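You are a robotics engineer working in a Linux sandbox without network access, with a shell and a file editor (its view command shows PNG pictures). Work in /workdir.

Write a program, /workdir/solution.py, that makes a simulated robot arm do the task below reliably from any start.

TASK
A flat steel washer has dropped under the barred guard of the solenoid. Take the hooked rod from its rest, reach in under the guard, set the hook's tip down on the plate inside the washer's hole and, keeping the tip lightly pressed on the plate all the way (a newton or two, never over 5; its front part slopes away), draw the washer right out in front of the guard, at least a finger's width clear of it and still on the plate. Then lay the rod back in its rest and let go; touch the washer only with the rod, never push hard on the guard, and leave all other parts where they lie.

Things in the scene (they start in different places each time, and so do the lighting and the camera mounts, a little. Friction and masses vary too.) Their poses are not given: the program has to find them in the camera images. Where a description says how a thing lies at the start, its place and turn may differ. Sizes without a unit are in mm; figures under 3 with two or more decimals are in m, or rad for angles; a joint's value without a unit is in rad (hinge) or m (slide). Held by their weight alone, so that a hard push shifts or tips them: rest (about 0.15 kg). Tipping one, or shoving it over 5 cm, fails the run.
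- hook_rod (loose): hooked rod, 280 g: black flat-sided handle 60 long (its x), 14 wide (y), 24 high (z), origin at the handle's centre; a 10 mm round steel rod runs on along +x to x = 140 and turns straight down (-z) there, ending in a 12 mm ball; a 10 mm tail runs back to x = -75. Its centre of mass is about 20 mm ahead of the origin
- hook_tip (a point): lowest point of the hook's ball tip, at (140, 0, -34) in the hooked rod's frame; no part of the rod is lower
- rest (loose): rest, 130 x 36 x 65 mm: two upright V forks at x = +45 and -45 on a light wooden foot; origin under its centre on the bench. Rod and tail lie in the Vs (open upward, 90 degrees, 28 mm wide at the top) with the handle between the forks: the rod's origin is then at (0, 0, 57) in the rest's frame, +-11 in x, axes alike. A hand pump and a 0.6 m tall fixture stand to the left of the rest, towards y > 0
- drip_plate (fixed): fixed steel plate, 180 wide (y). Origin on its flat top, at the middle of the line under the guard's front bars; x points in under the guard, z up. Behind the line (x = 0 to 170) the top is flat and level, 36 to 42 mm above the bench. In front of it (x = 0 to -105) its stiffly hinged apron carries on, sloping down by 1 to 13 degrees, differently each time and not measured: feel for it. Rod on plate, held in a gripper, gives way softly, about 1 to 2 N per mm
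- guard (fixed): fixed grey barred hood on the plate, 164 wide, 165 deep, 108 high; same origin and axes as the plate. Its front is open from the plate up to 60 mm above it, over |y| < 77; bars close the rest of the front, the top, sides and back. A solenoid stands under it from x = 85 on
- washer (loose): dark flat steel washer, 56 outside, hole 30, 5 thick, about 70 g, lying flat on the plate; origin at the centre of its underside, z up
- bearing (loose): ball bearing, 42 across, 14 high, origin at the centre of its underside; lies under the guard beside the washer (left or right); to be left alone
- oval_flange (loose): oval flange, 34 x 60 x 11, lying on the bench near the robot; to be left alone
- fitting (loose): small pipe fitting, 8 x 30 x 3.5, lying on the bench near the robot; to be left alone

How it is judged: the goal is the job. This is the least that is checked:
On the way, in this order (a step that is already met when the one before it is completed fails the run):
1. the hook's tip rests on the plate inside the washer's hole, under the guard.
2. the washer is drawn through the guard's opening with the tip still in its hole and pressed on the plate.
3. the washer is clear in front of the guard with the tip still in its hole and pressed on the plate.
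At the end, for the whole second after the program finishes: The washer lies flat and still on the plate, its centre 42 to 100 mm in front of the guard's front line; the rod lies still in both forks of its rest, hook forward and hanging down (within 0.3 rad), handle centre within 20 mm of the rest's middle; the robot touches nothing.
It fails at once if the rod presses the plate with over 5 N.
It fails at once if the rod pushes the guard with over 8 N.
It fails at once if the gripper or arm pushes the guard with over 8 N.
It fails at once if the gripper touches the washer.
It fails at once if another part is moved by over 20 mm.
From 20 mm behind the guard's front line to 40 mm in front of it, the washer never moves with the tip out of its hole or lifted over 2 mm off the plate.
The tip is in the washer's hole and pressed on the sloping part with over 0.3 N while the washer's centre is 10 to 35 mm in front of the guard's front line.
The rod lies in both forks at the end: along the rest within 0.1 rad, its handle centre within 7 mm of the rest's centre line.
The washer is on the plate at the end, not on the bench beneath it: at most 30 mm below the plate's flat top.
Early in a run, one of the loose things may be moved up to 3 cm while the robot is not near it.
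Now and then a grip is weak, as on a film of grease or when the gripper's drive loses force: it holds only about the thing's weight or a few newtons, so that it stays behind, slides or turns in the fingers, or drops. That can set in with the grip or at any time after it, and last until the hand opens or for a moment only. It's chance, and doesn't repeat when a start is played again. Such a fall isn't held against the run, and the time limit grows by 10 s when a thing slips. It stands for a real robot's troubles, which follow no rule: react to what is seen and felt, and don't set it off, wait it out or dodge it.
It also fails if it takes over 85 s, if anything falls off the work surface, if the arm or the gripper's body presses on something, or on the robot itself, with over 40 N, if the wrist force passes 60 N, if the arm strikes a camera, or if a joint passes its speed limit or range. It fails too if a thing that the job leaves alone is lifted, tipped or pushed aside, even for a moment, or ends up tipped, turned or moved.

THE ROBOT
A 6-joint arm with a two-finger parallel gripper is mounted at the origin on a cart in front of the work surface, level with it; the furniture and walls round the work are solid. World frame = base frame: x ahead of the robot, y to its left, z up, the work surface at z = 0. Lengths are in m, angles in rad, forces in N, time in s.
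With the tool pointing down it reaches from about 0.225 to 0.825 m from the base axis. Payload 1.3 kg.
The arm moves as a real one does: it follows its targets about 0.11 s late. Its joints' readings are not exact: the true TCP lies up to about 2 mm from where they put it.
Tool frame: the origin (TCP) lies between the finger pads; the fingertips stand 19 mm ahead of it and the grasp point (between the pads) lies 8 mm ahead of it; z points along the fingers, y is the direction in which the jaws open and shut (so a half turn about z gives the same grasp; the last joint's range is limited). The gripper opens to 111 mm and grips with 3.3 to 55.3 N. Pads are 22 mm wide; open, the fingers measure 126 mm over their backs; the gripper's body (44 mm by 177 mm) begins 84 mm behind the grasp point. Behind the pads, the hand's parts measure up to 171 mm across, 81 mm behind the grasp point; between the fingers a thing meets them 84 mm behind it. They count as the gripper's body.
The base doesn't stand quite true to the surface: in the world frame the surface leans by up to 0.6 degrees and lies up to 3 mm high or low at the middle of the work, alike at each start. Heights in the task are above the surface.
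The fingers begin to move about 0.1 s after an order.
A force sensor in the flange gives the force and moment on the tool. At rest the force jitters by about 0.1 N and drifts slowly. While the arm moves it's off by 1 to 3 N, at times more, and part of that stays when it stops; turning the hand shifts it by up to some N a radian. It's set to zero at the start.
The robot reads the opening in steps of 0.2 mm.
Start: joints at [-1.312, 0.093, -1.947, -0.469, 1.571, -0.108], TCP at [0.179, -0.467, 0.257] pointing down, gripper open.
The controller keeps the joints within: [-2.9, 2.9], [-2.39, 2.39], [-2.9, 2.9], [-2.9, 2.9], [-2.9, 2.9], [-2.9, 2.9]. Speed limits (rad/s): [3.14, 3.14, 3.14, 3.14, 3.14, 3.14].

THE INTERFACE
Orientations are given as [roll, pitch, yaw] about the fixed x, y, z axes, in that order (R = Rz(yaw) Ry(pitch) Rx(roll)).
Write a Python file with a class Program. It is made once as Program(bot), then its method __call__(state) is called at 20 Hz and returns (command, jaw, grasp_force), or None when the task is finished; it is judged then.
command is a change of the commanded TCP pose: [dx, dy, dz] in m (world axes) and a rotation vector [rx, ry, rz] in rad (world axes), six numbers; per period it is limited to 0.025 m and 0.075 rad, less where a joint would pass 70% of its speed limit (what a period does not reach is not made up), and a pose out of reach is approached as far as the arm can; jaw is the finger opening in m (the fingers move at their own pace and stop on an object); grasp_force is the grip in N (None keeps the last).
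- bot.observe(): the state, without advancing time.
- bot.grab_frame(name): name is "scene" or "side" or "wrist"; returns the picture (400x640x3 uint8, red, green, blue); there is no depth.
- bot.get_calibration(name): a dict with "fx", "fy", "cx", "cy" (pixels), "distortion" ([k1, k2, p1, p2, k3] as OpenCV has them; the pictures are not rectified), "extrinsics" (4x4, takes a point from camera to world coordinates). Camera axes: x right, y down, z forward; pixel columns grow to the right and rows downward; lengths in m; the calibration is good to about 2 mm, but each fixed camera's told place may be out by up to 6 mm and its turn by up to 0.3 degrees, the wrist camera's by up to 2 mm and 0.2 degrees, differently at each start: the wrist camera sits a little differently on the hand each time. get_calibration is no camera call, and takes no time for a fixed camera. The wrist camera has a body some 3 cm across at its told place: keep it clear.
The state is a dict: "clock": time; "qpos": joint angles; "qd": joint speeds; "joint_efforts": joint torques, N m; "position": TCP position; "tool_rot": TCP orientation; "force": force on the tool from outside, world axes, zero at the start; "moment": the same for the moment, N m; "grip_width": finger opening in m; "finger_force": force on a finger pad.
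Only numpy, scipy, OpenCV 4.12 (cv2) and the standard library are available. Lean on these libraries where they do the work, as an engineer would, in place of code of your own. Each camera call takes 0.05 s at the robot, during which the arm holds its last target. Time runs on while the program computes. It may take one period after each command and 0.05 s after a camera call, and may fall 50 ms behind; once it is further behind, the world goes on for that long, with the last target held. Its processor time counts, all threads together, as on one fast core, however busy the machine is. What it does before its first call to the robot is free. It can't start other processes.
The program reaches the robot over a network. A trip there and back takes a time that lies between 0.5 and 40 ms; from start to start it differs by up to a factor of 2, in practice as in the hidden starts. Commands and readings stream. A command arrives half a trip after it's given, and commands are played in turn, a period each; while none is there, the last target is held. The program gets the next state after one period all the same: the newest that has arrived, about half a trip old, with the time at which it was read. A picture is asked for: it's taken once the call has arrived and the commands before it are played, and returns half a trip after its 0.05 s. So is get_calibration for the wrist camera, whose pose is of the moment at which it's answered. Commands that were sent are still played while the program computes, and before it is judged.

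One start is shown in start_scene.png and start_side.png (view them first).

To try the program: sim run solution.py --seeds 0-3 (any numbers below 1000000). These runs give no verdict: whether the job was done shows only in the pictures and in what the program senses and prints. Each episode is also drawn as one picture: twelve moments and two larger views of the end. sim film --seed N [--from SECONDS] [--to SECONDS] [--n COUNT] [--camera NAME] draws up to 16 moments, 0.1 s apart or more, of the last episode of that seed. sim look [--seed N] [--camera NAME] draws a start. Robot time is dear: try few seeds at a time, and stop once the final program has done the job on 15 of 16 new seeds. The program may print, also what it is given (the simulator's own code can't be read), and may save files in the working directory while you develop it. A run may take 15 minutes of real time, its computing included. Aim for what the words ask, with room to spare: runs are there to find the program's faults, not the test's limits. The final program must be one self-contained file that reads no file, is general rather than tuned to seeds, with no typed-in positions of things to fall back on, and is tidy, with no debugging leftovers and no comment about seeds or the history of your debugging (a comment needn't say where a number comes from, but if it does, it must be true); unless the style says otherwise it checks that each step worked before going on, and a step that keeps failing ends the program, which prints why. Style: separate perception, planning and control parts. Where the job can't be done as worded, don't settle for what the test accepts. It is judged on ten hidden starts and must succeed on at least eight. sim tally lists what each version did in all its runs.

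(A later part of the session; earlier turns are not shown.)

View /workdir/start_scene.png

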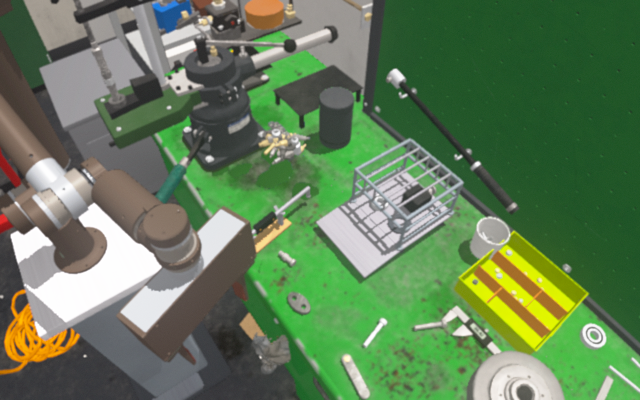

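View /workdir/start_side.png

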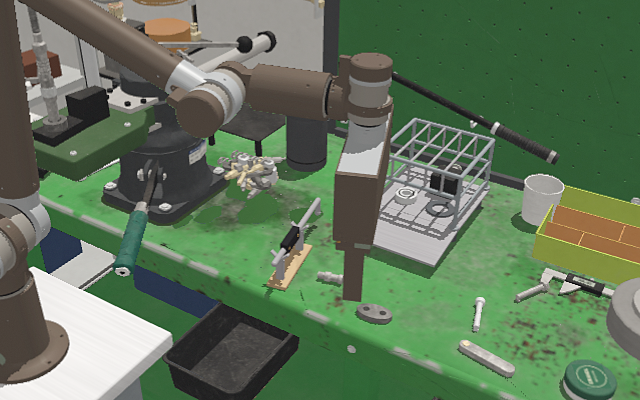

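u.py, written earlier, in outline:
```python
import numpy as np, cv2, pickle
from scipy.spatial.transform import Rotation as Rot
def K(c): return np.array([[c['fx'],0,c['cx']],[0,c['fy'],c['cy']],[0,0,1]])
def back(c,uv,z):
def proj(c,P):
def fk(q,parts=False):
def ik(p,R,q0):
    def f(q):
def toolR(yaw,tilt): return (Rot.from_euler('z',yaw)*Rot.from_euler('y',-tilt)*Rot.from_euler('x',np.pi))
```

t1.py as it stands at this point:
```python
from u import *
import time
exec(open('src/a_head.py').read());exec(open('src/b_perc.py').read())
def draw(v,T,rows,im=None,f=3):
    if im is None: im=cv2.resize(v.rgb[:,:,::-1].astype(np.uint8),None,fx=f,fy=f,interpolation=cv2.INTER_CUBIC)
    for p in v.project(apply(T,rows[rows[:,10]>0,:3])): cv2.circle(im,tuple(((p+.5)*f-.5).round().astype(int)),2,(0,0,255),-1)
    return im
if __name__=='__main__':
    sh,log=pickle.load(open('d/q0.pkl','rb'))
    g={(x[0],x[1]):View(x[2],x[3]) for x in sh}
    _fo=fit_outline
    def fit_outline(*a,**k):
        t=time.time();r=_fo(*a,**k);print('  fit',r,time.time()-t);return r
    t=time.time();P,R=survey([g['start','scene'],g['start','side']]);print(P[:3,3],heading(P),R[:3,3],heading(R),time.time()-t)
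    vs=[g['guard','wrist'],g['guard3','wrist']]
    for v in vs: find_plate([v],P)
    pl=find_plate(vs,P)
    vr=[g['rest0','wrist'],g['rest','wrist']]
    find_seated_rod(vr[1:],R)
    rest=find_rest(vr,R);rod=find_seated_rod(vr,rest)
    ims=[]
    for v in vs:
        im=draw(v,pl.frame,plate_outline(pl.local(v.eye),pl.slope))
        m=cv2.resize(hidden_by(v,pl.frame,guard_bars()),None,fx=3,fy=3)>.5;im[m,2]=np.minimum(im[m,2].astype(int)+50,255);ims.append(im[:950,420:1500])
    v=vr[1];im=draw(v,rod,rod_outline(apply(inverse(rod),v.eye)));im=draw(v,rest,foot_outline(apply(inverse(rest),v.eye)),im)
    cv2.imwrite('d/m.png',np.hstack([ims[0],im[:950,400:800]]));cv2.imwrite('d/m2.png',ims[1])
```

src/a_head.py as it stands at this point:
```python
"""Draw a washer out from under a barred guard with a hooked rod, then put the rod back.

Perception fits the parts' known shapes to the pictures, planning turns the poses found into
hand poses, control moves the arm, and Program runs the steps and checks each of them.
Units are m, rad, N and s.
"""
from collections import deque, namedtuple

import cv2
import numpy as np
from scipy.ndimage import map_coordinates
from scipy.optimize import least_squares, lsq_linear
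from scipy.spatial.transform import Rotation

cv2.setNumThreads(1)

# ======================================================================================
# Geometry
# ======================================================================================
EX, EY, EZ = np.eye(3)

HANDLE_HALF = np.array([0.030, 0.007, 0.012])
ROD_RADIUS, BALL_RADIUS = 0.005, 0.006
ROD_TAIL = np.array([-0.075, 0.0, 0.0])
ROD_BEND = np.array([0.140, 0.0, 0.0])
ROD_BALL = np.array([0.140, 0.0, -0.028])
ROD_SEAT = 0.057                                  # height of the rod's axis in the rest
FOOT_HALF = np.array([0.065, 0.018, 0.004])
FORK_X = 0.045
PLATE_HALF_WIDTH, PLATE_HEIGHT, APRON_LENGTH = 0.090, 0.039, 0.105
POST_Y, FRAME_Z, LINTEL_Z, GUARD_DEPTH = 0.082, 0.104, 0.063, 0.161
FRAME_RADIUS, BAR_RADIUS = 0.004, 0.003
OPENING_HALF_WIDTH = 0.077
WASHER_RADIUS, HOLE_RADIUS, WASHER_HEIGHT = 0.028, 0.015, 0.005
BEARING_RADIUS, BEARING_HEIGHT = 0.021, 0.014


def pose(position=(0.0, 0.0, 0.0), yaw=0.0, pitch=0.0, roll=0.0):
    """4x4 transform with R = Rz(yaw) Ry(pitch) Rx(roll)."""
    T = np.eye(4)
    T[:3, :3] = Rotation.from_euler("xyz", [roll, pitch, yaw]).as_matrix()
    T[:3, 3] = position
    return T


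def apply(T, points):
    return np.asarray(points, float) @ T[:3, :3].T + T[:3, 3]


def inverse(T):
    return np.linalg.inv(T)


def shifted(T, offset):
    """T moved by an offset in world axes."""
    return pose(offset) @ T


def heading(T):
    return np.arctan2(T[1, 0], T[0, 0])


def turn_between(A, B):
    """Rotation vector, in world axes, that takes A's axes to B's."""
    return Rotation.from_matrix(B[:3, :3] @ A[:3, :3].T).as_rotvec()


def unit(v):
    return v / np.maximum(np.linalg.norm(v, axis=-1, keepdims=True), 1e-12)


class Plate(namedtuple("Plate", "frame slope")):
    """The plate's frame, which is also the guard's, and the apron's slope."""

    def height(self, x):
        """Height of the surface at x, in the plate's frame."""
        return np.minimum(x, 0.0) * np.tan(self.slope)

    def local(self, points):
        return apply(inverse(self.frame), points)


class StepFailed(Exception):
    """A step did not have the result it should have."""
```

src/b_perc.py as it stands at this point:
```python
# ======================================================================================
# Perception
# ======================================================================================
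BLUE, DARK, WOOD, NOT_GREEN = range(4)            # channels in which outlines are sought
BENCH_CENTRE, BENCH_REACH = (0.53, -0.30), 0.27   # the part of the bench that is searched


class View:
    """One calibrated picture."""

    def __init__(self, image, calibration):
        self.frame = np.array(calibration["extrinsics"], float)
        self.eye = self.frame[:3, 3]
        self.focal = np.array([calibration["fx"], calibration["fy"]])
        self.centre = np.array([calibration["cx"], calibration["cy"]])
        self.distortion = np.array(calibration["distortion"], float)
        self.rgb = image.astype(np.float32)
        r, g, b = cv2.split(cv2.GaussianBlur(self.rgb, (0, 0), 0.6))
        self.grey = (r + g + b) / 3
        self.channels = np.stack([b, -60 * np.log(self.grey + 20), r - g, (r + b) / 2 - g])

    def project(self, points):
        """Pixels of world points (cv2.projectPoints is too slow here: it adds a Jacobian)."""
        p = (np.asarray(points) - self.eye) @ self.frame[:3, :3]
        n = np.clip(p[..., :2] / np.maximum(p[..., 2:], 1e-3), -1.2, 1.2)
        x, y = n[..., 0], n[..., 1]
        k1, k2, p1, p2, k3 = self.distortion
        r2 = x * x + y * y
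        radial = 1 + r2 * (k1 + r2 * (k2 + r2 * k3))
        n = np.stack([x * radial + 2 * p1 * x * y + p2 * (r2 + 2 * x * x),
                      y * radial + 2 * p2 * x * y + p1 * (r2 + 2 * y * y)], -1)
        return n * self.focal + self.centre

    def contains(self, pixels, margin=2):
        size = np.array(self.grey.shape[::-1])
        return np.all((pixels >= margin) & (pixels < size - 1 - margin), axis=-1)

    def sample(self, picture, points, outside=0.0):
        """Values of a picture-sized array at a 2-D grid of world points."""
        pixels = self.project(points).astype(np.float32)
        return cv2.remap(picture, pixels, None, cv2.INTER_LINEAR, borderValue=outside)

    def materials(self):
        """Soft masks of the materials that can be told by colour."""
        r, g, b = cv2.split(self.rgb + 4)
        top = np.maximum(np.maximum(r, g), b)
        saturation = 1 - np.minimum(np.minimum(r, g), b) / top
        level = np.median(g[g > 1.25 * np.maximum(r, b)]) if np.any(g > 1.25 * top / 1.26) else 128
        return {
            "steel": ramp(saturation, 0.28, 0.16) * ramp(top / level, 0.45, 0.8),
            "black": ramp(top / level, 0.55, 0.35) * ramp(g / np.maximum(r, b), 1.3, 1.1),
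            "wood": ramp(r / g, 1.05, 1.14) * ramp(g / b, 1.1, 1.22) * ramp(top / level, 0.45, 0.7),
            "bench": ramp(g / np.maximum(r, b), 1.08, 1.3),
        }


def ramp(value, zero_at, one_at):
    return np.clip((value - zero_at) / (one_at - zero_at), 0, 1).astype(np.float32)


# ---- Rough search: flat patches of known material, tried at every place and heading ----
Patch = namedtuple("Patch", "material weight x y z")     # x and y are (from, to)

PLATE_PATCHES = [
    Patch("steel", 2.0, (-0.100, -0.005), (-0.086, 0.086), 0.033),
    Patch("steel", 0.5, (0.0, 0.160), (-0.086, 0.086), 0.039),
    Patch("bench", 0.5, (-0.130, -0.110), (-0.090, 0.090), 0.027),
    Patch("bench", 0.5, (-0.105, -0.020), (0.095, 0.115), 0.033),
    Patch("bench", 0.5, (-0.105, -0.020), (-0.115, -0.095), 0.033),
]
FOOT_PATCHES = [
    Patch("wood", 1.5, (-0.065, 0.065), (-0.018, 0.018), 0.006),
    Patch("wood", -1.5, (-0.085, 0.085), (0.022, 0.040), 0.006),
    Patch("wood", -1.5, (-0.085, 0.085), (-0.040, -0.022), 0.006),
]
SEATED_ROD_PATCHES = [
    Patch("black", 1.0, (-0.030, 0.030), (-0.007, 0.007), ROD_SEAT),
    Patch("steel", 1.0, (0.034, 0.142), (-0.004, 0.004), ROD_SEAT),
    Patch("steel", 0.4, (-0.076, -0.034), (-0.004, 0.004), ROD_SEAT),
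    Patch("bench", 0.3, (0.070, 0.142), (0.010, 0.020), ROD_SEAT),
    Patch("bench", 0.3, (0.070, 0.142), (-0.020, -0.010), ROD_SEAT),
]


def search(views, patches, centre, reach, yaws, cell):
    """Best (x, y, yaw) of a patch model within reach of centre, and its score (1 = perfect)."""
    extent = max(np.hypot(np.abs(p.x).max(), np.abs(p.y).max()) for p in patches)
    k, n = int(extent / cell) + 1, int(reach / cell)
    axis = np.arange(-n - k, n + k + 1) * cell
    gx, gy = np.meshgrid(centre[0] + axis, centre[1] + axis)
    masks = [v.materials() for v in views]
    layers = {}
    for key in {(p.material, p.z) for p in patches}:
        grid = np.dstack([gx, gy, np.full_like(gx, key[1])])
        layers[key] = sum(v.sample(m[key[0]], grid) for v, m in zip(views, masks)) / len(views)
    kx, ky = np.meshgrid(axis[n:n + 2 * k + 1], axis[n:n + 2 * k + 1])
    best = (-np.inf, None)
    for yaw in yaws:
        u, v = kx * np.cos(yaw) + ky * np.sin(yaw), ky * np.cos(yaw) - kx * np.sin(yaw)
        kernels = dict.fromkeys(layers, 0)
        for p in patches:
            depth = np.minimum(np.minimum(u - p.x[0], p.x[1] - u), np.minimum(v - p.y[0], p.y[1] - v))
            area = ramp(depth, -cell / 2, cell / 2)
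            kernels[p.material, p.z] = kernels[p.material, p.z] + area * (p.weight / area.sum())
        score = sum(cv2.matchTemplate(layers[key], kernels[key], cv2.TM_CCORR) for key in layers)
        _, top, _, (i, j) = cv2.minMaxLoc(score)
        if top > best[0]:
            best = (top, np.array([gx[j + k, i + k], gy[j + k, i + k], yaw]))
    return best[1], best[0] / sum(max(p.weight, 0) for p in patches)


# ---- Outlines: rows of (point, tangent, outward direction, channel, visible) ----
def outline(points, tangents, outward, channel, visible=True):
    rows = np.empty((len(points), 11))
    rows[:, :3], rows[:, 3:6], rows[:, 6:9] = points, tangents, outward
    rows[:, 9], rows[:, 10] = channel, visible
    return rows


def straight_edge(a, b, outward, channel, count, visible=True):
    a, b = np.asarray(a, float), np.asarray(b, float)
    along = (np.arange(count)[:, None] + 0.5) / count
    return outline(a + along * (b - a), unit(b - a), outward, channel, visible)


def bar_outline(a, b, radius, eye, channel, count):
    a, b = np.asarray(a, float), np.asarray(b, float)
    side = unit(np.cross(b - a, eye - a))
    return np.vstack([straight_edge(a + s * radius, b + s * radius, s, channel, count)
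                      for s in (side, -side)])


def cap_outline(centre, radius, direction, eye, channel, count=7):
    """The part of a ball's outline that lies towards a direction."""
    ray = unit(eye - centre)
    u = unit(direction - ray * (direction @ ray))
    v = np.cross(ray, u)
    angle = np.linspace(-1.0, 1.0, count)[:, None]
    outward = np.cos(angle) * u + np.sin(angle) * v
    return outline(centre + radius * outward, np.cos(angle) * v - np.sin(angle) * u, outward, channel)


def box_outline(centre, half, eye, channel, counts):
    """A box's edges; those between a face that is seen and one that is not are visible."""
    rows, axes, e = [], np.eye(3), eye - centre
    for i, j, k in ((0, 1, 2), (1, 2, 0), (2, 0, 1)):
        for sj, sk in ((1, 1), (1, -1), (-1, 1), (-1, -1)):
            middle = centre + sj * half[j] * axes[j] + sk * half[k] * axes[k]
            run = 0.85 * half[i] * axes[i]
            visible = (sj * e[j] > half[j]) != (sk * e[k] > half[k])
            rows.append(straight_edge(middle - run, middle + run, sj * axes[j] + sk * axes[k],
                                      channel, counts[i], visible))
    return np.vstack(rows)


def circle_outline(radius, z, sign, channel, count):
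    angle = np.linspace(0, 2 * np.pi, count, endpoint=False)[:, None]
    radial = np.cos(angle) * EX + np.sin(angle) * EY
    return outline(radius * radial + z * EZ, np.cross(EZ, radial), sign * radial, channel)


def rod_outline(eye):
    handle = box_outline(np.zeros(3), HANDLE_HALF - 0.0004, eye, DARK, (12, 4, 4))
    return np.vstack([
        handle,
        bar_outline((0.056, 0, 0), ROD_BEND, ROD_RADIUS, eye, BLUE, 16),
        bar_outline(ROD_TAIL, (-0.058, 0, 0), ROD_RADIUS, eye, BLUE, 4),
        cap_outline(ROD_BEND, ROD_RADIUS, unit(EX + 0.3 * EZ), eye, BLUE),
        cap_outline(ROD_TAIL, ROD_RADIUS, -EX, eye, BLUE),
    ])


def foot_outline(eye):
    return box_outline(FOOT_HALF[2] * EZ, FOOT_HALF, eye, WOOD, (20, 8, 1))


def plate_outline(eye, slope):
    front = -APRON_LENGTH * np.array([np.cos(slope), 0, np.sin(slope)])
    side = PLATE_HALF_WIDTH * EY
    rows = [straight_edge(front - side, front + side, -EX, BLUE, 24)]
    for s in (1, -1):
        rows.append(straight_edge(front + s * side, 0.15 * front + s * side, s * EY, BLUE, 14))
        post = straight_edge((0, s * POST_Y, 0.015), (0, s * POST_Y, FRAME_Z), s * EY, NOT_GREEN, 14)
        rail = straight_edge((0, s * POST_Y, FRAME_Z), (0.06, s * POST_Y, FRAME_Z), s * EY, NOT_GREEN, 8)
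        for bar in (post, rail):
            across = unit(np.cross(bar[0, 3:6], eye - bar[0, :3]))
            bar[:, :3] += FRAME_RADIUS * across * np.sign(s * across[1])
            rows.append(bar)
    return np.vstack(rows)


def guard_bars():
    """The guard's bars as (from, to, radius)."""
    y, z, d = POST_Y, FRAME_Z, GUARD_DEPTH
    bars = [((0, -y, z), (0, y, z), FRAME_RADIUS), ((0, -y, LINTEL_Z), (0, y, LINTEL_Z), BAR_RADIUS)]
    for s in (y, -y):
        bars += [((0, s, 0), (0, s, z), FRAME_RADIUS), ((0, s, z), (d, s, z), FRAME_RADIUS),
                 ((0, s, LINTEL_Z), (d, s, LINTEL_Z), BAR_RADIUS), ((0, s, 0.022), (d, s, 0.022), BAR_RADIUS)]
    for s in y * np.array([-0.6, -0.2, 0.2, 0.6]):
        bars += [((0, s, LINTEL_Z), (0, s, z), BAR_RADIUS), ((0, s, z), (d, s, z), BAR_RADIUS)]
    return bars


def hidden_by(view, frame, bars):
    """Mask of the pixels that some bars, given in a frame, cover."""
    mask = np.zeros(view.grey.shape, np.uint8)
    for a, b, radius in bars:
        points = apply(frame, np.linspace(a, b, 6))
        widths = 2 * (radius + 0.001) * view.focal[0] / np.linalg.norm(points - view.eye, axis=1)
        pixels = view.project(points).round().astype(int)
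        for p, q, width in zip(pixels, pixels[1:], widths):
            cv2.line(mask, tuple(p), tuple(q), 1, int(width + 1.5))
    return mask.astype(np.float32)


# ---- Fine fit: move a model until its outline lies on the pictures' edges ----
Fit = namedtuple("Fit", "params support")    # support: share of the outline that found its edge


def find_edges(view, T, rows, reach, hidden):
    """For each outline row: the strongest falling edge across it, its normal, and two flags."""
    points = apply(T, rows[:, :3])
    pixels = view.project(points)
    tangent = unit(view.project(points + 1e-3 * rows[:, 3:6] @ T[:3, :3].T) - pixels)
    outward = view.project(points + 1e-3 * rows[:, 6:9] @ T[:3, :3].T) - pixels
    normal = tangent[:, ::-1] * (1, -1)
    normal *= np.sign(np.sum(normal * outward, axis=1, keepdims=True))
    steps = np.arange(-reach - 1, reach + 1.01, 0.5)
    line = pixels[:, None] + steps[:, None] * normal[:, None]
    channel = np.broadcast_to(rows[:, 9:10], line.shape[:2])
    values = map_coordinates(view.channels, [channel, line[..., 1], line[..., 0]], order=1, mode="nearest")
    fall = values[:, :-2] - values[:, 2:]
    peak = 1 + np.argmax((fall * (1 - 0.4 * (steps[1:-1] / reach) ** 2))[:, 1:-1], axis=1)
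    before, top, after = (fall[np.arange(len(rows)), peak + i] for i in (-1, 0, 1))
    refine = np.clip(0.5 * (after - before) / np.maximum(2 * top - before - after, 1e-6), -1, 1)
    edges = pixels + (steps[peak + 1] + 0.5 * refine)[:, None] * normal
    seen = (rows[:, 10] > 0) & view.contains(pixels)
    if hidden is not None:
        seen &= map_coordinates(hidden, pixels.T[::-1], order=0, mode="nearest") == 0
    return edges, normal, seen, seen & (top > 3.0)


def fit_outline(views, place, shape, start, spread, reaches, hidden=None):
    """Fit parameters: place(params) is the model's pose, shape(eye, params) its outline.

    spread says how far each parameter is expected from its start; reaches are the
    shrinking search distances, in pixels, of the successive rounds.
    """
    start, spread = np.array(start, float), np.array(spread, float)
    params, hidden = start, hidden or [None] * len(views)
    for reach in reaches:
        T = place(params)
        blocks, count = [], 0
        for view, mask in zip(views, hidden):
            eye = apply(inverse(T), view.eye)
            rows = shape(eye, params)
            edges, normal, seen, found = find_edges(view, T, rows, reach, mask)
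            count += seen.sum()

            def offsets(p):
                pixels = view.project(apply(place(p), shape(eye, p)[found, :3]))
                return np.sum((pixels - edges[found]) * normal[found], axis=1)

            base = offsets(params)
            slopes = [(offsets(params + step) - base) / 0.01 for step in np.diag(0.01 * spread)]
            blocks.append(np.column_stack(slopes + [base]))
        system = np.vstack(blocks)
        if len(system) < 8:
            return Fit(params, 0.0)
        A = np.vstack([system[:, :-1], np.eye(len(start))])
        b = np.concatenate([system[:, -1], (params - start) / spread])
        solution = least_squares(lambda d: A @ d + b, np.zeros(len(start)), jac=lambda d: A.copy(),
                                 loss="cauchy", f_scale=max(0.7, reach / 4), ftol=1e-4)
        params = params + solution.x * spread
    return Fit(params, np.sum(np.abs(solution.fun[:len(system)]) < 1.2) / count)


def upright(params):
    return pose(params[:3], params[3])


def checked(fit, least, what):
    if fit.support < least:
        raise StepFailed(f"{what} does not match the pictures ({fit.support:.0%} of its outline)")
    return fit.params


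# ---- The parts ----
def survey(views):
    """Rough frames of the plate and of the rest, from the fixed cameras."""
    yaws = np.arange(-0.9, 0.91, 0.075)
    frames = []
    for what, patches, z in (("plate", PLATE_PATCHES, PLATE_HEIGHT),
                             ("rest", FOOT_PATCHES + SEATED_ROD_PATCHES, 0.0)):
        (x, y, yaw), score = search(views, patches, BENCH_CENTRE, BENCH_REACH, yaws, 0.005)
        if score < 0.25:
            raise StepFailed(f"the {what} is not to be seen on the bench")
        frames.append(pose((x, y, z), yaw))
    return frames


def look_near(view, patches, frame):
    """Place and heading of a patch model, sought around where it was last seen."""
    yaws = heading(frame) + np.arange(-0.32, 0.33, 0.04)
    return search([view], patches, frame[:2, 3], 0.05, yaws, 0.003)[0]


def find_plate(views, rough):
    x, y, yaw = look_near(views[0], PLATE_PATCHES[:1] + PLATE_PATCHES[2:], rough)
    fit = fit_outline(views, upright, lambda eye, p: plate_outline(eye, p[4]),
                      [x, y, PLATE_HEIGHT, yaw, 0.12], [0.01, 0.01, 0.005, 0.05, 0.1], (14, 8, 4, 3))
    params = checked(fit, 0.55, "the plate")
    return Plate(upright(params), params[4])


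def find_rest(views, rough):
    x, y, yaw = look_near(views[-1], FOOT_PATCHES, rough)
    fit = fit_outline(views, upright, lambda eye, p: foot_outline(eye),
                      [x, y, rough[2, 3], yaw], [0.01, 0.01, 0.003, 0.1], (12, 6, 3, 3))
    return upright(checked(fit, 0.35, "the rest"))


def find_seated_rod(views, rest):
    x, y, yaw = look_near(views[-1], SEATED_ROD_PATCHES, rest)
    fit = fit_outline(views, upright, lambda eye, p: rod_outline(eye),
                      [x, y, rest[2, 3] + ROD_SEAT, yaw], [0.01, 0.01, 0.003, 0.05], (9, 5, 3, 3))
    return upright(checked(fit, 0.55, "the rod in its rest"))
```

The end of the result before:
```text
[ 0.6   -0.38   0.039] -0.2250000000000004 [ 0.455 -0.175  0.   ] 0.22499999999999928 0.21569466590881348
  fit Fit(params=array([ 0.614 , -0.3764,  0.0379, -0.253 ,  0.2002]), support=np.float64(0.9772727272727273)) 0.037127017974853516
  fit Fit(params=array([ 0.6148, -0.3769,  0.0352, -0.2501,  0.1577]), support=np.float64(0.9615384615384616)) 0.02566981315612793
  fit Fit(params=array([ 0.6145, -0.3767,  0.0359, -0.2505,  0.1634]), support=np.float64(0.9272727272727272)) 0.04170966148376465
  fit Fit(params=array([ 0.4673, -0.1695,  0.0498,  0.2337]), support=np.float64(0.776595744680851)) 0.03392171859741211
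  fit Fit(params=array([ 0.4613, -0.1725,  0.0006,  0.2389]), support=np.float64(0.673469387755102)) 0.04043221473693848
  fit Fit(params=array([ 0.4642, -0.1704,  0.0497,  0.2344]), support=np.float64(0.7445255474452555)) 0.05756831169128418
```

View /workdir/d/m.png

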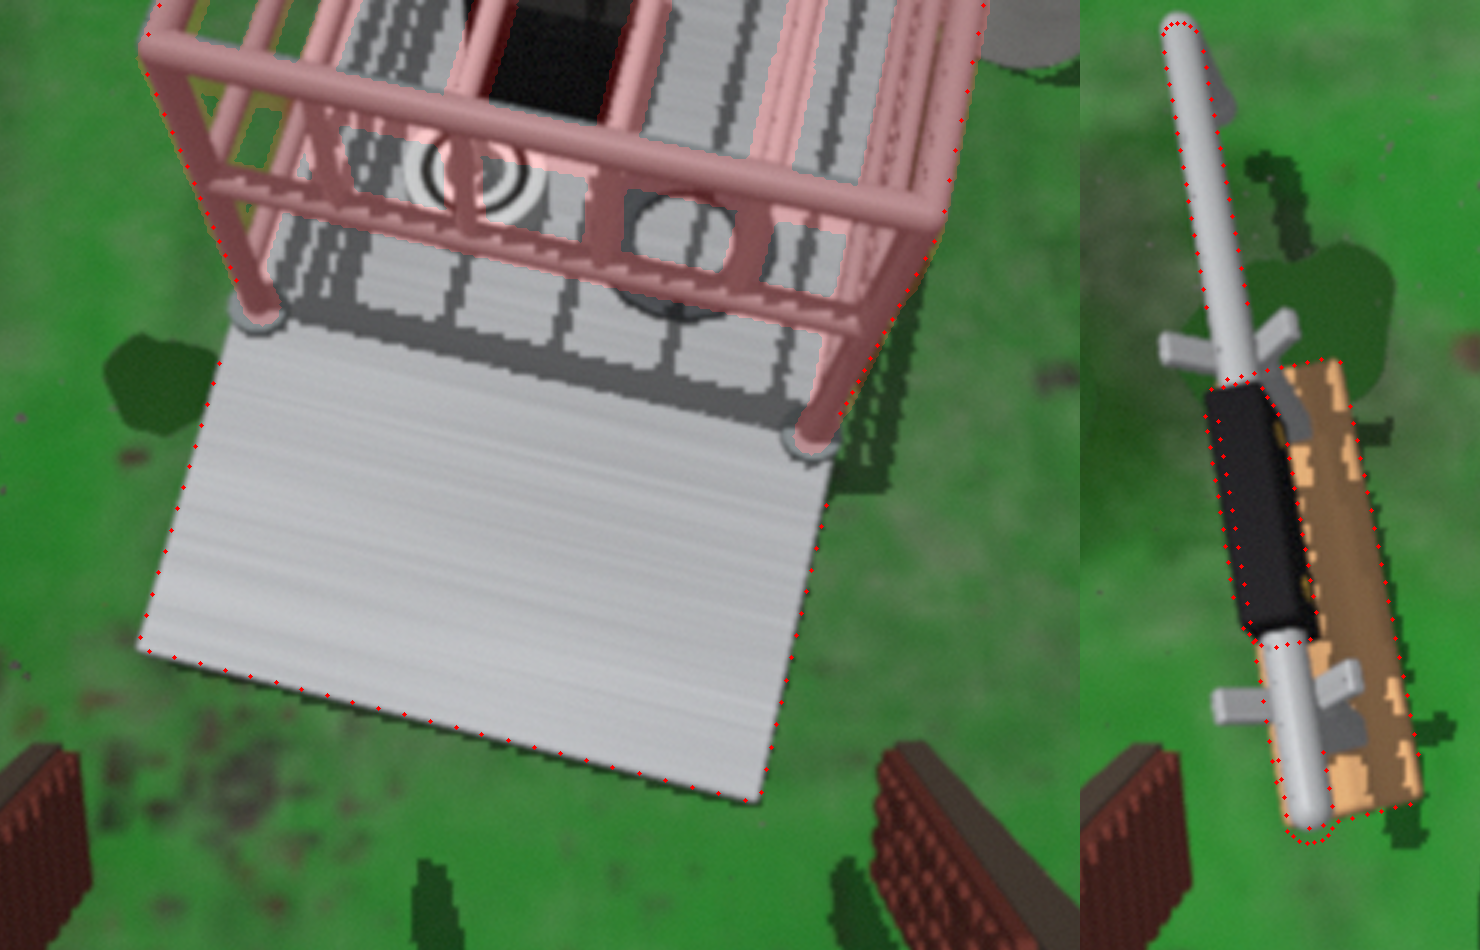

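```bash
cd /workdir; cat > t2.py <<'E'
from t1 import *
sh,log=pickle.load(open('d/q0.pkl','rb'))
g={(x[0],x[1]):View(x[2],x[3]) for x in sh}
vr=[g['rest0','wrist'],g['rest','wrist'],g['guard','wrist']]
def shape(eye,p):
    T=np.array([p[4],0,0]);B=np.array([p[5],0,0])
    return np.vstack([box_outline(np.zeros(3),p[6:9],eye,DARK,(12,6,4)),bar_outline((.056,0,0),B,p[9],eye,BLUE,16),bar_outline(T,(-.058,0,0),p[9],eye,BLUE,4),cap_outline(B,p[9],unit(EX+.3*EZ),eye,BLUE),cap_outline(T,p[9],-EX,eye,BLUE)])
f=fit_outline(vr,upright,shape,[.4642,-.1704,.055,.234,-.072,.14,.03,.007,.012,.005],[.01,.01,.01,.05,.01,.01,.003,.003,.003,.003],(6,5,3,3,3,2));print(f)
T=upright(f.params)
cv2.imwrite('d/m.png',np.hstack([draw(v,T,shape(apply(inverse(T),v.eye),f.params),f=4)[a:a+1150,b:b+480] for v,a,b in zip(vr,(0,0,450),(640,560,0))]))
f=fit_outline(vr+[g['guard2','wrist']],upright,lambda e,p:box_outline(p[6]*EZ,p[4:7],e,WOOD,(20,8,1)),[.4613,-.1725,0,.2389,.065,.018,.004],[.01,.01,.01,.05,.003,.003,.003],(5,3,3,3));print(f)
vs=[g[k,'wrist'] for k in('guard','guard3','guard2','rest')]
def shape(eye,p):
    global POST_Y,FRAME_Z
    import t1;t1.POST_Y=p[5];t1.FRAME_Z=p[6]
    r=plate_outline(eye,p[4]);r[r[:,9]==NOT_GREEN,0]+=p[7];return r
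print(fit_outline(vs,upright,shape,[0.6145,-0.3767,0.0359,-0.2505,0.1634,.082,.104,0],[.01,.01,.01,.05,.1,.01,.01,.01],(4,3,3,3)))
E
python3 t2.py
```

View /workdir/d/m.png

```text
Fit(params=array([ 0.4607, -0.1733,  0.0587,  0.235 , -0.0697,  0.1397,  0.0293,  0.0063,  0.0105,  0.0048]), support=np.float64(0.8951965065502183))
Fit(params=array([ 0.4623, -0.1719,  0.0016,  0.2384,  0.0657,  0.0185,  0.0014]), support=np.float64(0.6229508196721312))
Fit(params=array([ 0.6149, -0.3763,  0.0345, -0.2472,  0.156 ,  0.0833,  0.1054,  0.0024]), support=np.float64(0.9744525547445255))
```

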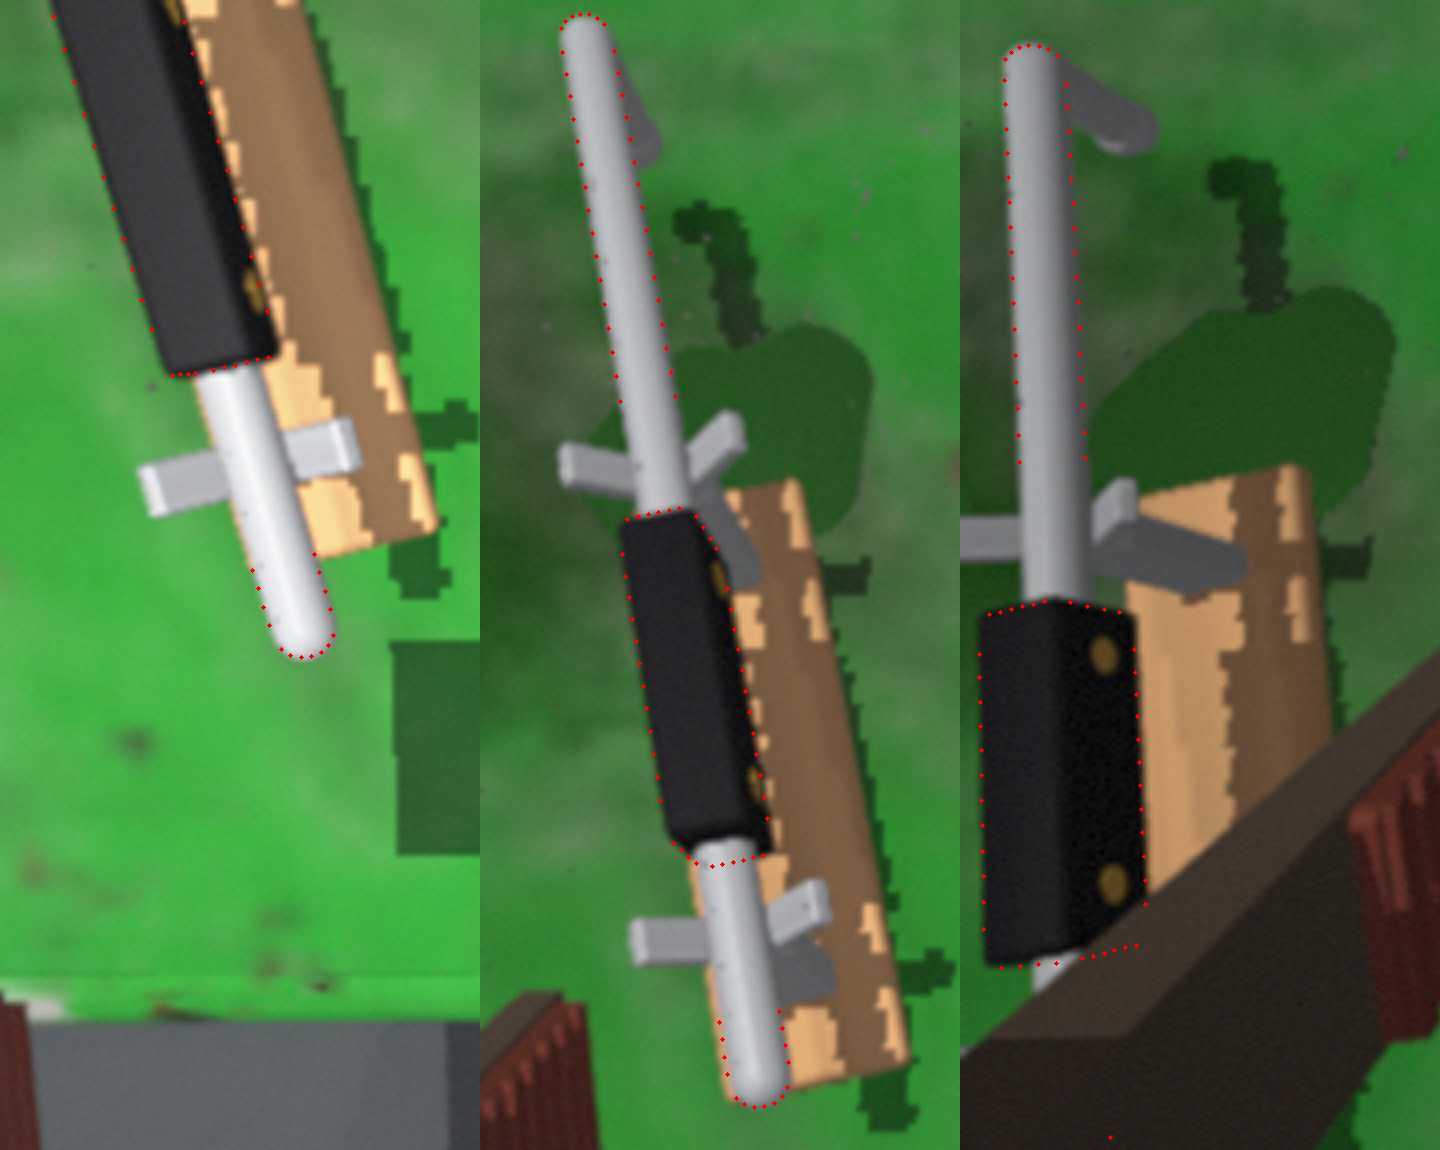

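```bash
cd /workdir; python3 - <<'E'
import re
a=open('src/a_head.py').read()
a=a.replace("HANDLE_HALF = np.array([0.030, 0.007, 0.012])","HANDLE_HALF = np.array([0.030, 0.007, 0.012])\nHANDLE_ROUNDING = np.array([0.0007, 0.0007, 0.0012])   # its outline lies this far inside the box")
a=a.replace("ROD_TAIL = np.array([-0.075, 0.0, 0.0])","ROD_TAIL = np.array([-0.070, 0.0, 0.0])           # centre of the tail's round end")
a=a.replace("ROD_SEAT =","ROD_TIP = np.array([0.140, 0.0, -0.034])\nROD_BALANCE_X = 0.020\nROD_SEAT =")
a=a.replace("0.018, 0.004]","0.018, 0.003]").replace("FORK_X = 0.045","FORK_INNER_X = 0.041")
open('src/a_head.py','w').write(a)
b=open('src/b_perc.py').read()
b=b.replace("HANDLE_HALF - 0.0004","HANDLE_HALF - HANDLE_ROUNDING")
b=b.replace("""        level = np.median(g[g > 1.25 * np.maximum(r, b)]) if np.any(g > 1.25 * top / 1.26) else 128
""","""        green = g / np.maximum(r, b)
        level = np.percentile(g[::4, ::4], 70)
""").replace("ramp(g / np.maximum(r, b),","ramp(green,")
b+='''def surface_frame(plate, xy):
    """Frame of a flat thing that lies on the plate with its centre at xy."""
    tilt = -plate.slope if xy[0] < 0 else 0.0
    return plate.frame @ pose((xy[0], xy[1], plate.height(xy[0])), pitch=tilt)


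def washer_outline(eye):
    """Outer and inner outline: the lower rim where the wall is seen, else the upper."""
    rows = np.vstack([circle_outline(WASHER_RADIUS, 0.0, 1, DARK, 48),
                      circle_outline(HOLE_RADIUS, 0.0, -1, DARK, 32)])
    rows[:, 2] = WASHER_HEIGHT * (np.sum((eye - rows[:, :3]) * rows[:, 6:9], axis=1) < 0)
    return rows


def search_ring(views, masks, plate, height, radii, x_range):
    """Place on the plate that best shows a dark ring, radii = (from, ring in, ring out, to)."""
    cell = 0.0015
    k = int(radii[3] / cell) + 1
    gx, gy = np.meshgrid(np.arange(x_range[0] - k * cell, x_range[1] + k * cell, cell),
                         np.arange(-0.066 - k * cell, 0.066 + k * cell, cell))
    grid = apply(plate.frame, np.dstack([gx, gy, plate.height(gx) + height]))
    r = np.hypot(*np.mgrid[-k:k + 1, -k:k + 1]) * cell
    zones = [(r >= radii[0]) & (r < radii[1] - cell), (r >= radii[1]) & (r <= radii[2]),
             (r > radii[2] + cell) & (r <= radii[3])]
    zones = [(zone / zone.sum()).astype(np.float32) for zone in zones]
    sums, shares = 0, 0
    for view, mask in zip(views, masks):
        valid = view.sample(1 - mask, grid)
        shade = np.log(np.clip(view.sample(view.grey, grid), 25, 255))
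        shade = np.maximum(shade - np.percentile(shade[valid >= valid.max()], 80), -1.0)
        sums = sums + np.array([cv2.matchTemplate(shade * valid, z, cv2.TM_CCORR) for z in zones])
        shares = shares + np.array([cv2.matchTemplate(valid, z, cv2.TM_CCORR) for z in zones])
    inner, ring, outer = sums / np.maximum(shares, 1e-3)
    contrast = (inner + outer) / 2 - ring - 0.25 * np.abs(inner - outer)
    _, top, _, (i, j) = cv2.minMaxLoc(contrast * ramp(shares.min(axis=0), 0.1, 0.35))
    return np.array([gx[j + k, i + k], gy[j + k, i + k]]), top


def plate_masks(views, plate, rods):
    """For each view, the pixels where the guard or the rod (if its pose is given) hides the plate."""
    rod_bars = [(ROD_TAIL, ROD_BEND, ROD_RADIUS + 0.001), (ROD_BEND, ROD_BALL, BALL_RADIUS),
                (-0.03 * EX, 0.025 * EX, HANDLE_HALF[2])]
    masks = [hidden_by(view, plate.frame, guard_bars()) for view in views]
    return [mask if rod is None else np.maximum(mask, hidden_by(view, rod, rod_bars))
            for view, mask, rod in zip(views, masks, rods)]


def find_washer(views, plate, rods):
    """The washer's centre (x, y) in the plate's frame."""
    masks = plate_masks(views, plate, rods)
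    xy, contrast = search_ring(views, masks, plate, 0.003, (0.0, HOLE_RADIUS, WASHER_RADIUS, 0.036),
                               (-0.100, 0.085))
    if contrast < 0.2:
        raise StepFailed("the washer is not to be seen on the plate")
    fit = fit_outline(views, lambda p: surface_frame(plate, p), lambda eye, p: washer_outline(eye),
                      xy, [0.004, 0.004], (5, 3, 2), masks)
    return checked(fit, 0.35, "the washer")


def find_bearing(views, plate, rods):
    """The bearing's centre in the plate's frame, by its dark seal; None if it does not show."""
    xy, contrast = search_ring(views, plate_masks(views, plate, rods), plate, BEARING_HEIGHT,
                               (0.008, 0.0135, 0.0160, 0.021), (0.0, 0.085))
    return xy if contrast > 0.3 else None


def find_held_rod(view, hand, grip):
    """The rod's pose in the hand, starting from the pose it last had there."""
    pivot = apply(inverse(grip), GRASP_POINT)

    def in_hand(p):
        return grip @ pose(pivot + p[:3], p[3], p[4]) @ pose(-pivot)

    def fitted(pitch, reaches):
        return fit_outline([view], lambda p: hand @ in_hand(p), lambda eye, p: rod_outline(eye),
                           [0, 0, 0, 0, pitch], [0.003, 0.002, 0.001, 0.01, 0.05], reaches)

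    fit = fitted(0.0, (8, 4, 3))
    return in_hand(checked(fit, 0.5, "the rod in the hand"))


'''
open('src/b_perc.py','w').write(b)
a=open('src/a_head.py').read()
a=a.replace("\n\ndef pose(","GRASP_POINT = np.array([0.0, 0.0, 0.008])         # in the tool frame\n\n\ndef pose(",1)
open('src/a_head.py','w').write(a)
E
cat > src/c_plan.py <<'E'
# ======================================================================================
# Planning
# ======================================================================================
TILT = 0.58             # the fingers lean forward, so that the wrist camera sees the hook
HOVER = 0.012           # the tip's height under the guard: over the washer, below the lintel
RUN_IN = 0.005          # the tip comes down into the hole from this far behind its centre
WASHER_GOAL_X = -0.064  # clear of the guard by over 30 mm, and still wholly on the apron
HOLE_PLAY = HOLE_RADIUS - BALL_RADIUS
CARRY_HEIGHT = 0.110    # of the rod's axis over the bench: the tip passes over the forks


def hand_pose(frame, offset, tilt=TILT):
    """Hand with its grasp point at an offset in a frame, fingers down and leaning along x."""
    return frame @ pose(offset, pitch=-tilt, roll=np.pi) @ pose(-GRASP_POINT)


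def plate_viewpoints(plate_frame):
    return [hand_pose(plate_frame, (-0.105, -0.045, 0.150)), hand_pose(plate_frame, (-0.085, 0.045, 0.085))]


def rest_viewpoints(rest):
    return [hand_pose(rest, (-0.010, -0.070, 0.150)), hand_pose(rest, (0.0, 0.0, 0.125))]


def grasp_pose(rod, rest):
    """Grip as near the rod's balance point as the front fork allows."""
    room = FORK_INNER_X - apply(inverse(rest), rod[:3, 3])[0]
    return hand_pose(rod, (min(ROD_BALANCE_X - 0.002, room - 0.019), 0.0, -0.001))


def rod_at_tip(plate, tip):
    """Level rod, pointing in under the guard, with its tip at a point of the plate's frame."""
    return plate.frame @ pose(np.asarray(tip) - ROD_TIP)


def washer_viewpoint(plate, washer):
    """Rod pose from which the camera sees the washer past the rod."""
    side = -1.0 if washer[1] > 0.02 else 1.0
    return rod_at_tip(plate, (min(washer[0] - 0.03, -0.025), washer[1] + 0.04 * side, 0.045))


def draw_line(washer, bearing):
    """The y along which the washer is drawn: clear of the posts, and away from the bearing."""
    y = washer[1]
    if bearing is not None and bearing[0] < washer[0] + WASHER_RADIUS + BEARING_RADIUS:
        gap = abs(y - bearing[1]) - WASHER_RADIUS - BEARING_RADIUS
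        y += np.sign(y - bearing[1]) * max(0.0, 0.007 - gap)
    limit = OPENING_HALF_WIDTH - WASHER_RADIUS - 0.008
    return np.clip(y, -limit, limit)


E
cat > src/d_ctrl.py <<'E'
# ======================================================================================
# Control
# ======================================================================================
PERIOD = 0.05
OPEN, GRIP_FORCE = 0.050, 50.0
PRESS = 1.5             # tip force on the plate
PRESS_GAIN = 0.0014     # m/s of tip speed for each N of force error
DRAW_SPEED = 0.012


class Slipped(StepFailed):
    """The rod has moved in the fingers, or left them."""


def jacobian(q, point):
    """Twist (velocity of a point on the tool, then spin) for a unit speed of each joint."""
    base = pose((0, 0, 0.206), q[0])
    shoulder = base @ pose((0, 0.0537, 0), pitch=q[1])
    elbow = shoulder @ pose((0, 0, 0.4106), pitch=-q[2])
    wrist = elbow @ pose((0, 0, 0.3373), pitch=q[3])
    flange = wrist @ pose((0, 0, 0.1582), q[4] - np.pi / 2)
    joints = ((base, EZ), (shoulder, EY), (elbow, -EY), (wrist, EY), (flange, EZ), (flange, EX))
    axes = np.array([T[:3, :3] @ axis for T, axis in joints])
    arms = point - np.array([T[:3, 3] for T, _ in joints])
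    return np.vstack([np.cross(axes, arms).T, axes.T])


class Arm:
    """Keeps the commanded pose. Its motions are generators of one command per period."""

    def __init__(self, state):
        self.forces = deque(maxlen=8)
        self.update(state)
        self.target = self.hand.copy()
        self.jaw = state["grip_width"]

    def update(self, state):
        self.state = state
        roll, pitch, yaw = state["tool_rot"]
        self.hand = pose(state["position"], yaw, pitch, roll)
        self.forces.append(np.array(state["force"]))

    def force(self, samples=3):
        return np.mean(list(self.forces)[-samples:], axis=0)

    def step_to(self, target):
        command = np.concatenate([target[:3, 3] - self.target[:3, 3], turn_between(self.target, target)])
        self.target = target
        return command

    def step_by(self, shift, turn, about):
        """Command for a shift of a point on the tool and a turn about that point."""
        T = np.eye(4)
        T[:3, :3] = Rotation.from_rotvec(turn).as_matrix()
        return self.step_to(pose(about + shift) @ T @ pose(-about) @ self.target)

    def wait(self, seconds):
        for _ in range(round(seconds / PERIOD)):
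            yield np.zeros(6)

    def settle(self, limit=0.012, longest=1.2):
        """Wait until the joints have all but stopped."""
        yield from self.wait(0.2)
        for _ in range(round(longest / PERIOD)):
            if np.abs(self.state["qd"]).max() < limit:
                return
            yield np.zeros(6)

    def synchronise(self):
        """At a standstill the arm is at its commanded pose: take that pose from the readings."""
        yield from self.settle(0.003)
        self.target = self.hand.copy()

    def move(self, *waypoints, speed=0.18, until=None):
        """Pass smoothly through waypoints, rounding the corners. True if until() ended it."""
        start, legs, begin, last = self.target, [], 0.0, self.target
        for T in waypoints:
            shift, turn = T[:3, 3] - last[:3, 3], turn_between(last, T)
            distance = np.linalg.norm(shift)
            duration = 0.35 + max(distance / speed, np.linalg.norm(turn) / 0.75)
            if legs:
                begin -= 0.35 * min(duration, legs[-1][1])
            legs.append((begin, duration, shift, turn))
            begin, last = begin + duration, T
        for t in np.arange(1, np.ceil(begin / PERIOD) + 1) * PERIOD:
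            if until is not None and until():
                return True
            T = start.copy()
            for leg_begin, duration, shift, turn in legs:
                share = 0.5 - 0.5 * np.cos(np.pi * np.clip((t - leg_begin) / duration, 0, 1))
                T[:3, 3] += share * shift
                T[:3, :3] = Rotation.from_rotvec(share * turn).as_matrix() @ T[:3, :3]
            yield self.step_to(T)
        return False

    def set_jaw(self, width):
        """Move the fingers and wait until they have stopped."""
        self.jaw = width
        yield from self.wait(0.25)
        widths = deque(maxlen=3)
        for _ in range(40):
            widths.append(self.state["grip_width"])
            if len(widths) == 3 and np.ptp(widths) < 0.0003:
                return
            yield np.zeros(6)


class TipControl:
    """Moves the hook's tip on the plate, in the plate's frame, by feel.

    A joint that reverses sticks for some mrad, which is several N at the tip. So each joint
    is only ever turned one way, and the rod's pitch gives way to allow that.
    """

    WEIGHTS = np.array([1.0, 1.0, 3.0, 0.04, 0.01, 0.04])

    def __init__(self, arm, plate, grip):
        self.arm, self.plate = arm, plate
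        self.tip_in_hand = apply(grip, ROD_TIP)
        self.attitude = arm.target.copy()
        self.bias = arm.force(6)
        self.level = 0.0                      # felt height of the plate over its seen height
        ways = np.linalg.solve(self.local_jacobian(), [-1, 0, 0, 0, -3, 0]) > 0
        self.bounds = (np.where(ways, 0.0, -np.inf), np.where(ways, np.inf, 0.0))

    def local_jacobian(self):
        J = jacobian(self.arm.state["qpos"], apply(self.arm.hand, self.tip_in_hand))
        return np.kron(np.eye(2), self.plate.frame[:3, :3].T) @ J

    def tip(self):
        return self.plate.local(apply(self.arm.hand, self.tip_in_hand))

    def goal(self):
        return self.plate.local(apply(self.arm.target, self.tip_in_hand))

    def gap(self):
        x, _, z = self.tip()
        return z - self.level - self.plate.height(x)

    def force(self, samples=2):
        return (self.arm.force(samples) - self.bias) @ self.plate.frame[:3, :3]

    def step(self, velocity):
        R = self.plate.frame[:3, :3]
        spin = 0.3 * turn_between(self.arm.target, self.attitude) @ R
        J = self.local_jacobian()
        rates = lsq_linear(self.WEIGHTS[:, None] * J, 1e3 * self.WEIGHTS * np.concatenate([velocity, spin]),
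                           self.bounds, method="bvls").x / 1e3
        shift, turn = (J @ rates * PERIOD).reshape(2, 3) @ R.T
        return self.arm.step_by(shift, turn, apply(self.arm.target, self.tip_in_hand))

    def touch_down(self, x):
        """Lower the tip, running in to x, until it presses the plate; return the height's error."""
        for _ in range(round(8 / PERIOD)):
            if self.force()[2] > 0.7:
                break
            if self.gap() < -0.008:
                raise Slipped("the tip finds no hold on the plate")
            run = np.clip(2.0 * (x - self.goal()[0]), -0.008, -0.0006)
            yield self.step((run, 0.0, -np.interp(self.gap(), (0.004, 0.008), (0.003, 0.008))))
        for _ in range(12):
            yield self.step((-0.001, 0.0, PRESS_GAIN * (self.force()[2] - PRESS)))
        self.level = self.gap()
        return self.level

    def draw(self, x_end, y):
        """Drag the pressed tip out to x_end, steering on to the line y."""
        speed, drift = 0.0, 0.0
        for _ in range(round(25 / PERIOD)):
            goal, force = self.goal(), self.force()
            if goal[0] <= x_end:
                return
            if self.gap() < -0.008:
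                raise Slipped("the rod gives way in the fingers")
            if np.linalg.norm(self.force(4)[:2]) > 4.5:
                raise StepFailed("the washer is caught on something")
            error = force[2] - PRESS
            wanted = DRAW_SPEED * np.interp(self.force(3)[2], (0.4, 0.9, 2.5, 3.5), (0.0, 1.0, 1.0, 0.1))
            wanted *= min(np.interp(abs(goal[0] + 0.002), (0.004, 0.012), (0.65, 1.0)),
                          np.interp(goal[0] - x_end, (0.0, 0.005), (0.3, 1.0)))
            speed = min(wanted, speed + 0.02 * PERIOD)
            drift = np.clip(drift + 40.0 * PRESS_GAIN * error * speed / DRAW_SPEED * PERIOD, -0.08, 0.08)
            grade = (self.plate.height(goal[0] - 0.002) - self.plate.height(goal[0] + 0.002)) / 0.004
            sideways = np.clip((y - goal[1]) / 0.008, -0.5, 0.5)
            yield self.step((-speed, sideways * speed, (grade + drift) * speed + PRESS_GAIN * error))
        raise StepFailed("the draw does not get on")

    def lift(self, height):
        """Raise the tip straight off the plate."""
        for _ in range(round(height / 0.02 / PERIOD)):
            yield self.step((0.0, 0.0, 0.02))


E
cat > src/e_prog.py <<'E'
# ======================================================================================
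# The job
# ======================================================================================
class Program:
    def __init__(self, bot):
        self.bot = bot
        self.arm = Arm(bot.observe())
        self.plate = self.rest = self.seat = self.washer = self.bearing = None
        self.grip = None                      # the rod's pose in the hand while it is held
        self.steps = self.job()

    def __call__(self, state):
        self.arm.update(state)
        try:
            return next(self.steps), self.arm.jaw, GRIP_FORCE
        except StopIteration:
            return None
        except StepFailed as failure:
            self.report(f"giving up: {failure}")
            return None

    def report(self, text):
        print(f"{self.arm.state['clock']:5.1f} s  {text}")

    def view(self, camera="wrist"):
        return View(self.bot.grab_frame(camera), self.bot.get_calibration(camera))

    def view_from(self, *waypoints):
        yield from self.arm.move(*waypoints)
        yield from self.arm.settle()
        return self.view()

    def holding(self, rod):
        return rod @ inverse(self.grip)

    def rod(self):
        return self.arm.hand @ self.grip

    def job(self):
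        yield from self.study_scene()
        yield from self.take_rod()
        yield from self.draw_washer()
        yield from self.return_rod()

    def study_scene(self):
        rough, self.rest = survey([self.view("scene"), self.view("side")])
        views = []
        for viewpoint in plate_viewpoints(rough):
            views.append((yield from self.view_from(viewpoint)))
        self.plate = find_plate(views, rough)
        self.washer = find_washer(views, self.plate, [None, None])
        self.bearing = find_bearing(views, self.plate, [None, None])
        yield from self.arm.synchronise()
        self.report(f"plate {self.plate.frame[:3,3]} {heading(self.plate.frame)} {self.plate.slope} washer {self.washer} bearing {self.bearing}")

    def take_rod(self):
        views = []
        self.arm.jaw = 0.08
        for viewpoint in rest_viewpoints(self.rest):
            views.append((yield from self.view_from(viewpoint)))
        self.rest = find_rest(views, self.rest)
        rod = find_seated_rod(views, self.rest)
        self.report(f"rest {self.rest[:3,3]} {heading(self.rest)} rod {apply(inverse(self.rest),rod[:3,3])} {heading(rod)}")
        grasp = grasp_pose(rod, self.rest)
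        self.arm.jaw = OPEN
        yield from self.arm.move(shifted(grasp, 0.03 * EZ), grasp, speed=0.12)
        yield from self.arm.settle()
        yield from self.arm.set_jaw(0.0)
        self.grip = inverse(self.arm.hand) @ rod
        self.seat = rod
        view = yield from self.view_from(shifted(grasp, (CARRY_HEIGHT - ROD_SEAT) * EZ))
        grip = find_held_rod(view, self.arm.hand, self.grip)
        self.report(f"grip {self.arm.state['grip_width']} {apply(inverse(self.grip)@grip,[ROD_TIP,[0,0,0]])-[ROD_TIP,[0,0,0]]}")

    def draw_washer(self):
        arm, plate = self.arm, self.plate
        view = yield from self.view_from(self.holding(washer_viewpoint(plate, self.washer)))
        self.washer = find_washer([view], plate, [self.rod()])
        self.report(f"washer {self.washer} {find_bearing([view], plate, [self.rod()])}")
        x, y = self.washer
        yield from arm.move(self.holding(rod_at_tip(plate, (-0.022, y, HOVER))), speed=0.12)
        yield from arm.move(self.holding(rod_at_tip(plate, (x + RUN_IN, y, HOVER))), speed=0.06)
        yield from arm.settle()
        yield from arm.wait(0.3)
        self.view()
        tip = TipControl(arm, plate, self.grip)
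        level = yield from tip.touch_down(x - 0.002)
        self.report(f"level {level} tip {tip.tip()}")
        self.view()
        yield from tip.draw(WASHER_GOAL_X - HOLE_PLAY, draw_line(self.washer, self.bearing))
        self.report(f"drawn gap {tip.gap()} tip {tip.tip()}")
        yield from tip.lift(0.01)
        view = yield from self.view_from(shifted(arm.target, 0.03 * EZ), self.holding(washer_viewpoint(plate, (WASHER_GOAL_X, y))))
        self.washer = find_washer([view], plate, [self.rod()])
        self.report(f"washer {self.washer}")

    def return_rod(self):
        arm = self.arm
        seat = self.holding(self.seat)
        view = yield from self.view_from(shifted(seat, (CARRY_HEIGHT - ROD_SEAT) * EZ))
        grip = find_held_rod(view, self.arm.hand, self.grip)
        self.report(f"grip {apply(inverse(self.grip)@grip,[ROD_TIP,[0,0,0]])-[ROD_TIP,[0,0,0]]}")
        yield from arm.move(shifted(seat, 0.008 * EZ), speed=0.1)
        yield from arm.move(seat, speed=0.02)
        yield from arm.settle()
        yield from arm.set_jaw(OPEN)
        view = yield from self.view_from(shifted(seat, 0.07 * EZ))
        rod = find_seated_rod([view], self.rest)
        self.report(f"rod {apply(inverse(self.rest),rod[:3,3])} {heading(rod)}")
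E
cat > src/z_dev.py <<'E'

import pickle, os
np.set_printoptions(precision=4,suppress=True)
_fo=fit_outline
def fit_outline(*a,**k):
    r=_fo(*a,**k);NOTES.append(('fit',r.params,round(float(r.support),2)));return r
_sr=search_ring
def search_ring(*a,**k):
    r=_sr(*a,**k);NOTES.append(('ring',r));return r
_se=search
def search(*a,**k):
    r=_se(*a,**k);NOTES.append(('search',r));return r
NOTES=[];TIP=[]
_st=TipControl.step
def _step(s,v):
    TIP.append(np.r_[s.arm.state['clock'],s.tip(),s.goal(),s.force(1),s.gap(),v]);return _st(s,v)
TipControl.step=_step
class Rec:
    def __init__(s,bot): s.b=bot;s.shots=[]
    def observe(s): return s.b.observe()
    def grab_frame(s,n): s.im=s.b.grab_frame(n);return s.im
    def get_calibration(s,n):
        c=s.b.get_calibration(n);s.shots.append((n,s.im,c,s.b.observe()));return c
_P=Program
class Program(_P):
    def __init__(s,bot):
        s.log=[];s.rep=[];super().__init__(Rec(bot))
    def report(s,t):
        NOTES.append(t);super().report(t)
    def __call__(s,st):
        try: r=super().__call__(st)
        except Exception:
            import traceback;print(traceback.format_exc());r=None
        s.log.append(dict(st,target=s.arm.target,grip=s.grip))
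        if r is None or (st['clock']>84 and len(s.log)%40==0):
            if not hasattr(s,'fn'):
                s.fn='/workdir/d/r_%d.pkl'%int(abs(s.bot.shots[0][2]['fx'])*1e3+abs(s.bot.shots[0][2]['extrinsics'][0,3])*1e7)
            pickle.dump(dict(shots=s.bot.shots,log=s.log,notes=[tuple(n) if not isinstance(n,str) else n for n in NOTES],tip=np.array(TIP),plate=s.plate and tuple(s.plate),rest=s.rest),open(s.fn,'wb'));print(s.fn)
        return r
E
cat > mk.sh <<'E'
cd /workdir; cat src/[a-e]_*.py > solution.py; cat solution.py src/z_dev.py > dev.py
E
sh mk.sh; cat > t3.py <<'E'
from u import *
from solution import *
sh,log=pickle.load(open('d/q0.pkl','rb'))
g={(x[0],x[1]):View(x[2],x[3]) for x in sh}
P,R=survey([g['start','scene'],g['start','side']])
vs=[g['guard','wrist'],g['guard3','wrist']];pl=find_plate(vs,P)
for v in (vs,vs[:1],vs[1:],[g['guard2','side']]): print(find_washer(v,pl,[None]*2),find_bearing(v,pl,[None]*2))
q=log[200]['qpos'];p,Rr=fk(q);J=jacobian(q,p)
print(abs(J-np.array([np.r_[fk(q+d)[0]-p,(fk(q+d)[1]*Rr.inv()).as_rotvec()]/1e-6 for d in np.eye(6)*1e-6]).T).max())
E
python3 t3.py
```

```text
[ 0.0536 -0.033 ] [0.0525 0.03  ]
[ 0.0535 -0.0327] [0.0525 0.0315]
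[ 0.0541 -0.0334] [0.0525 0.03  ]
[ 0.041  -0.0389] None
2.3014664951581665e-07
```

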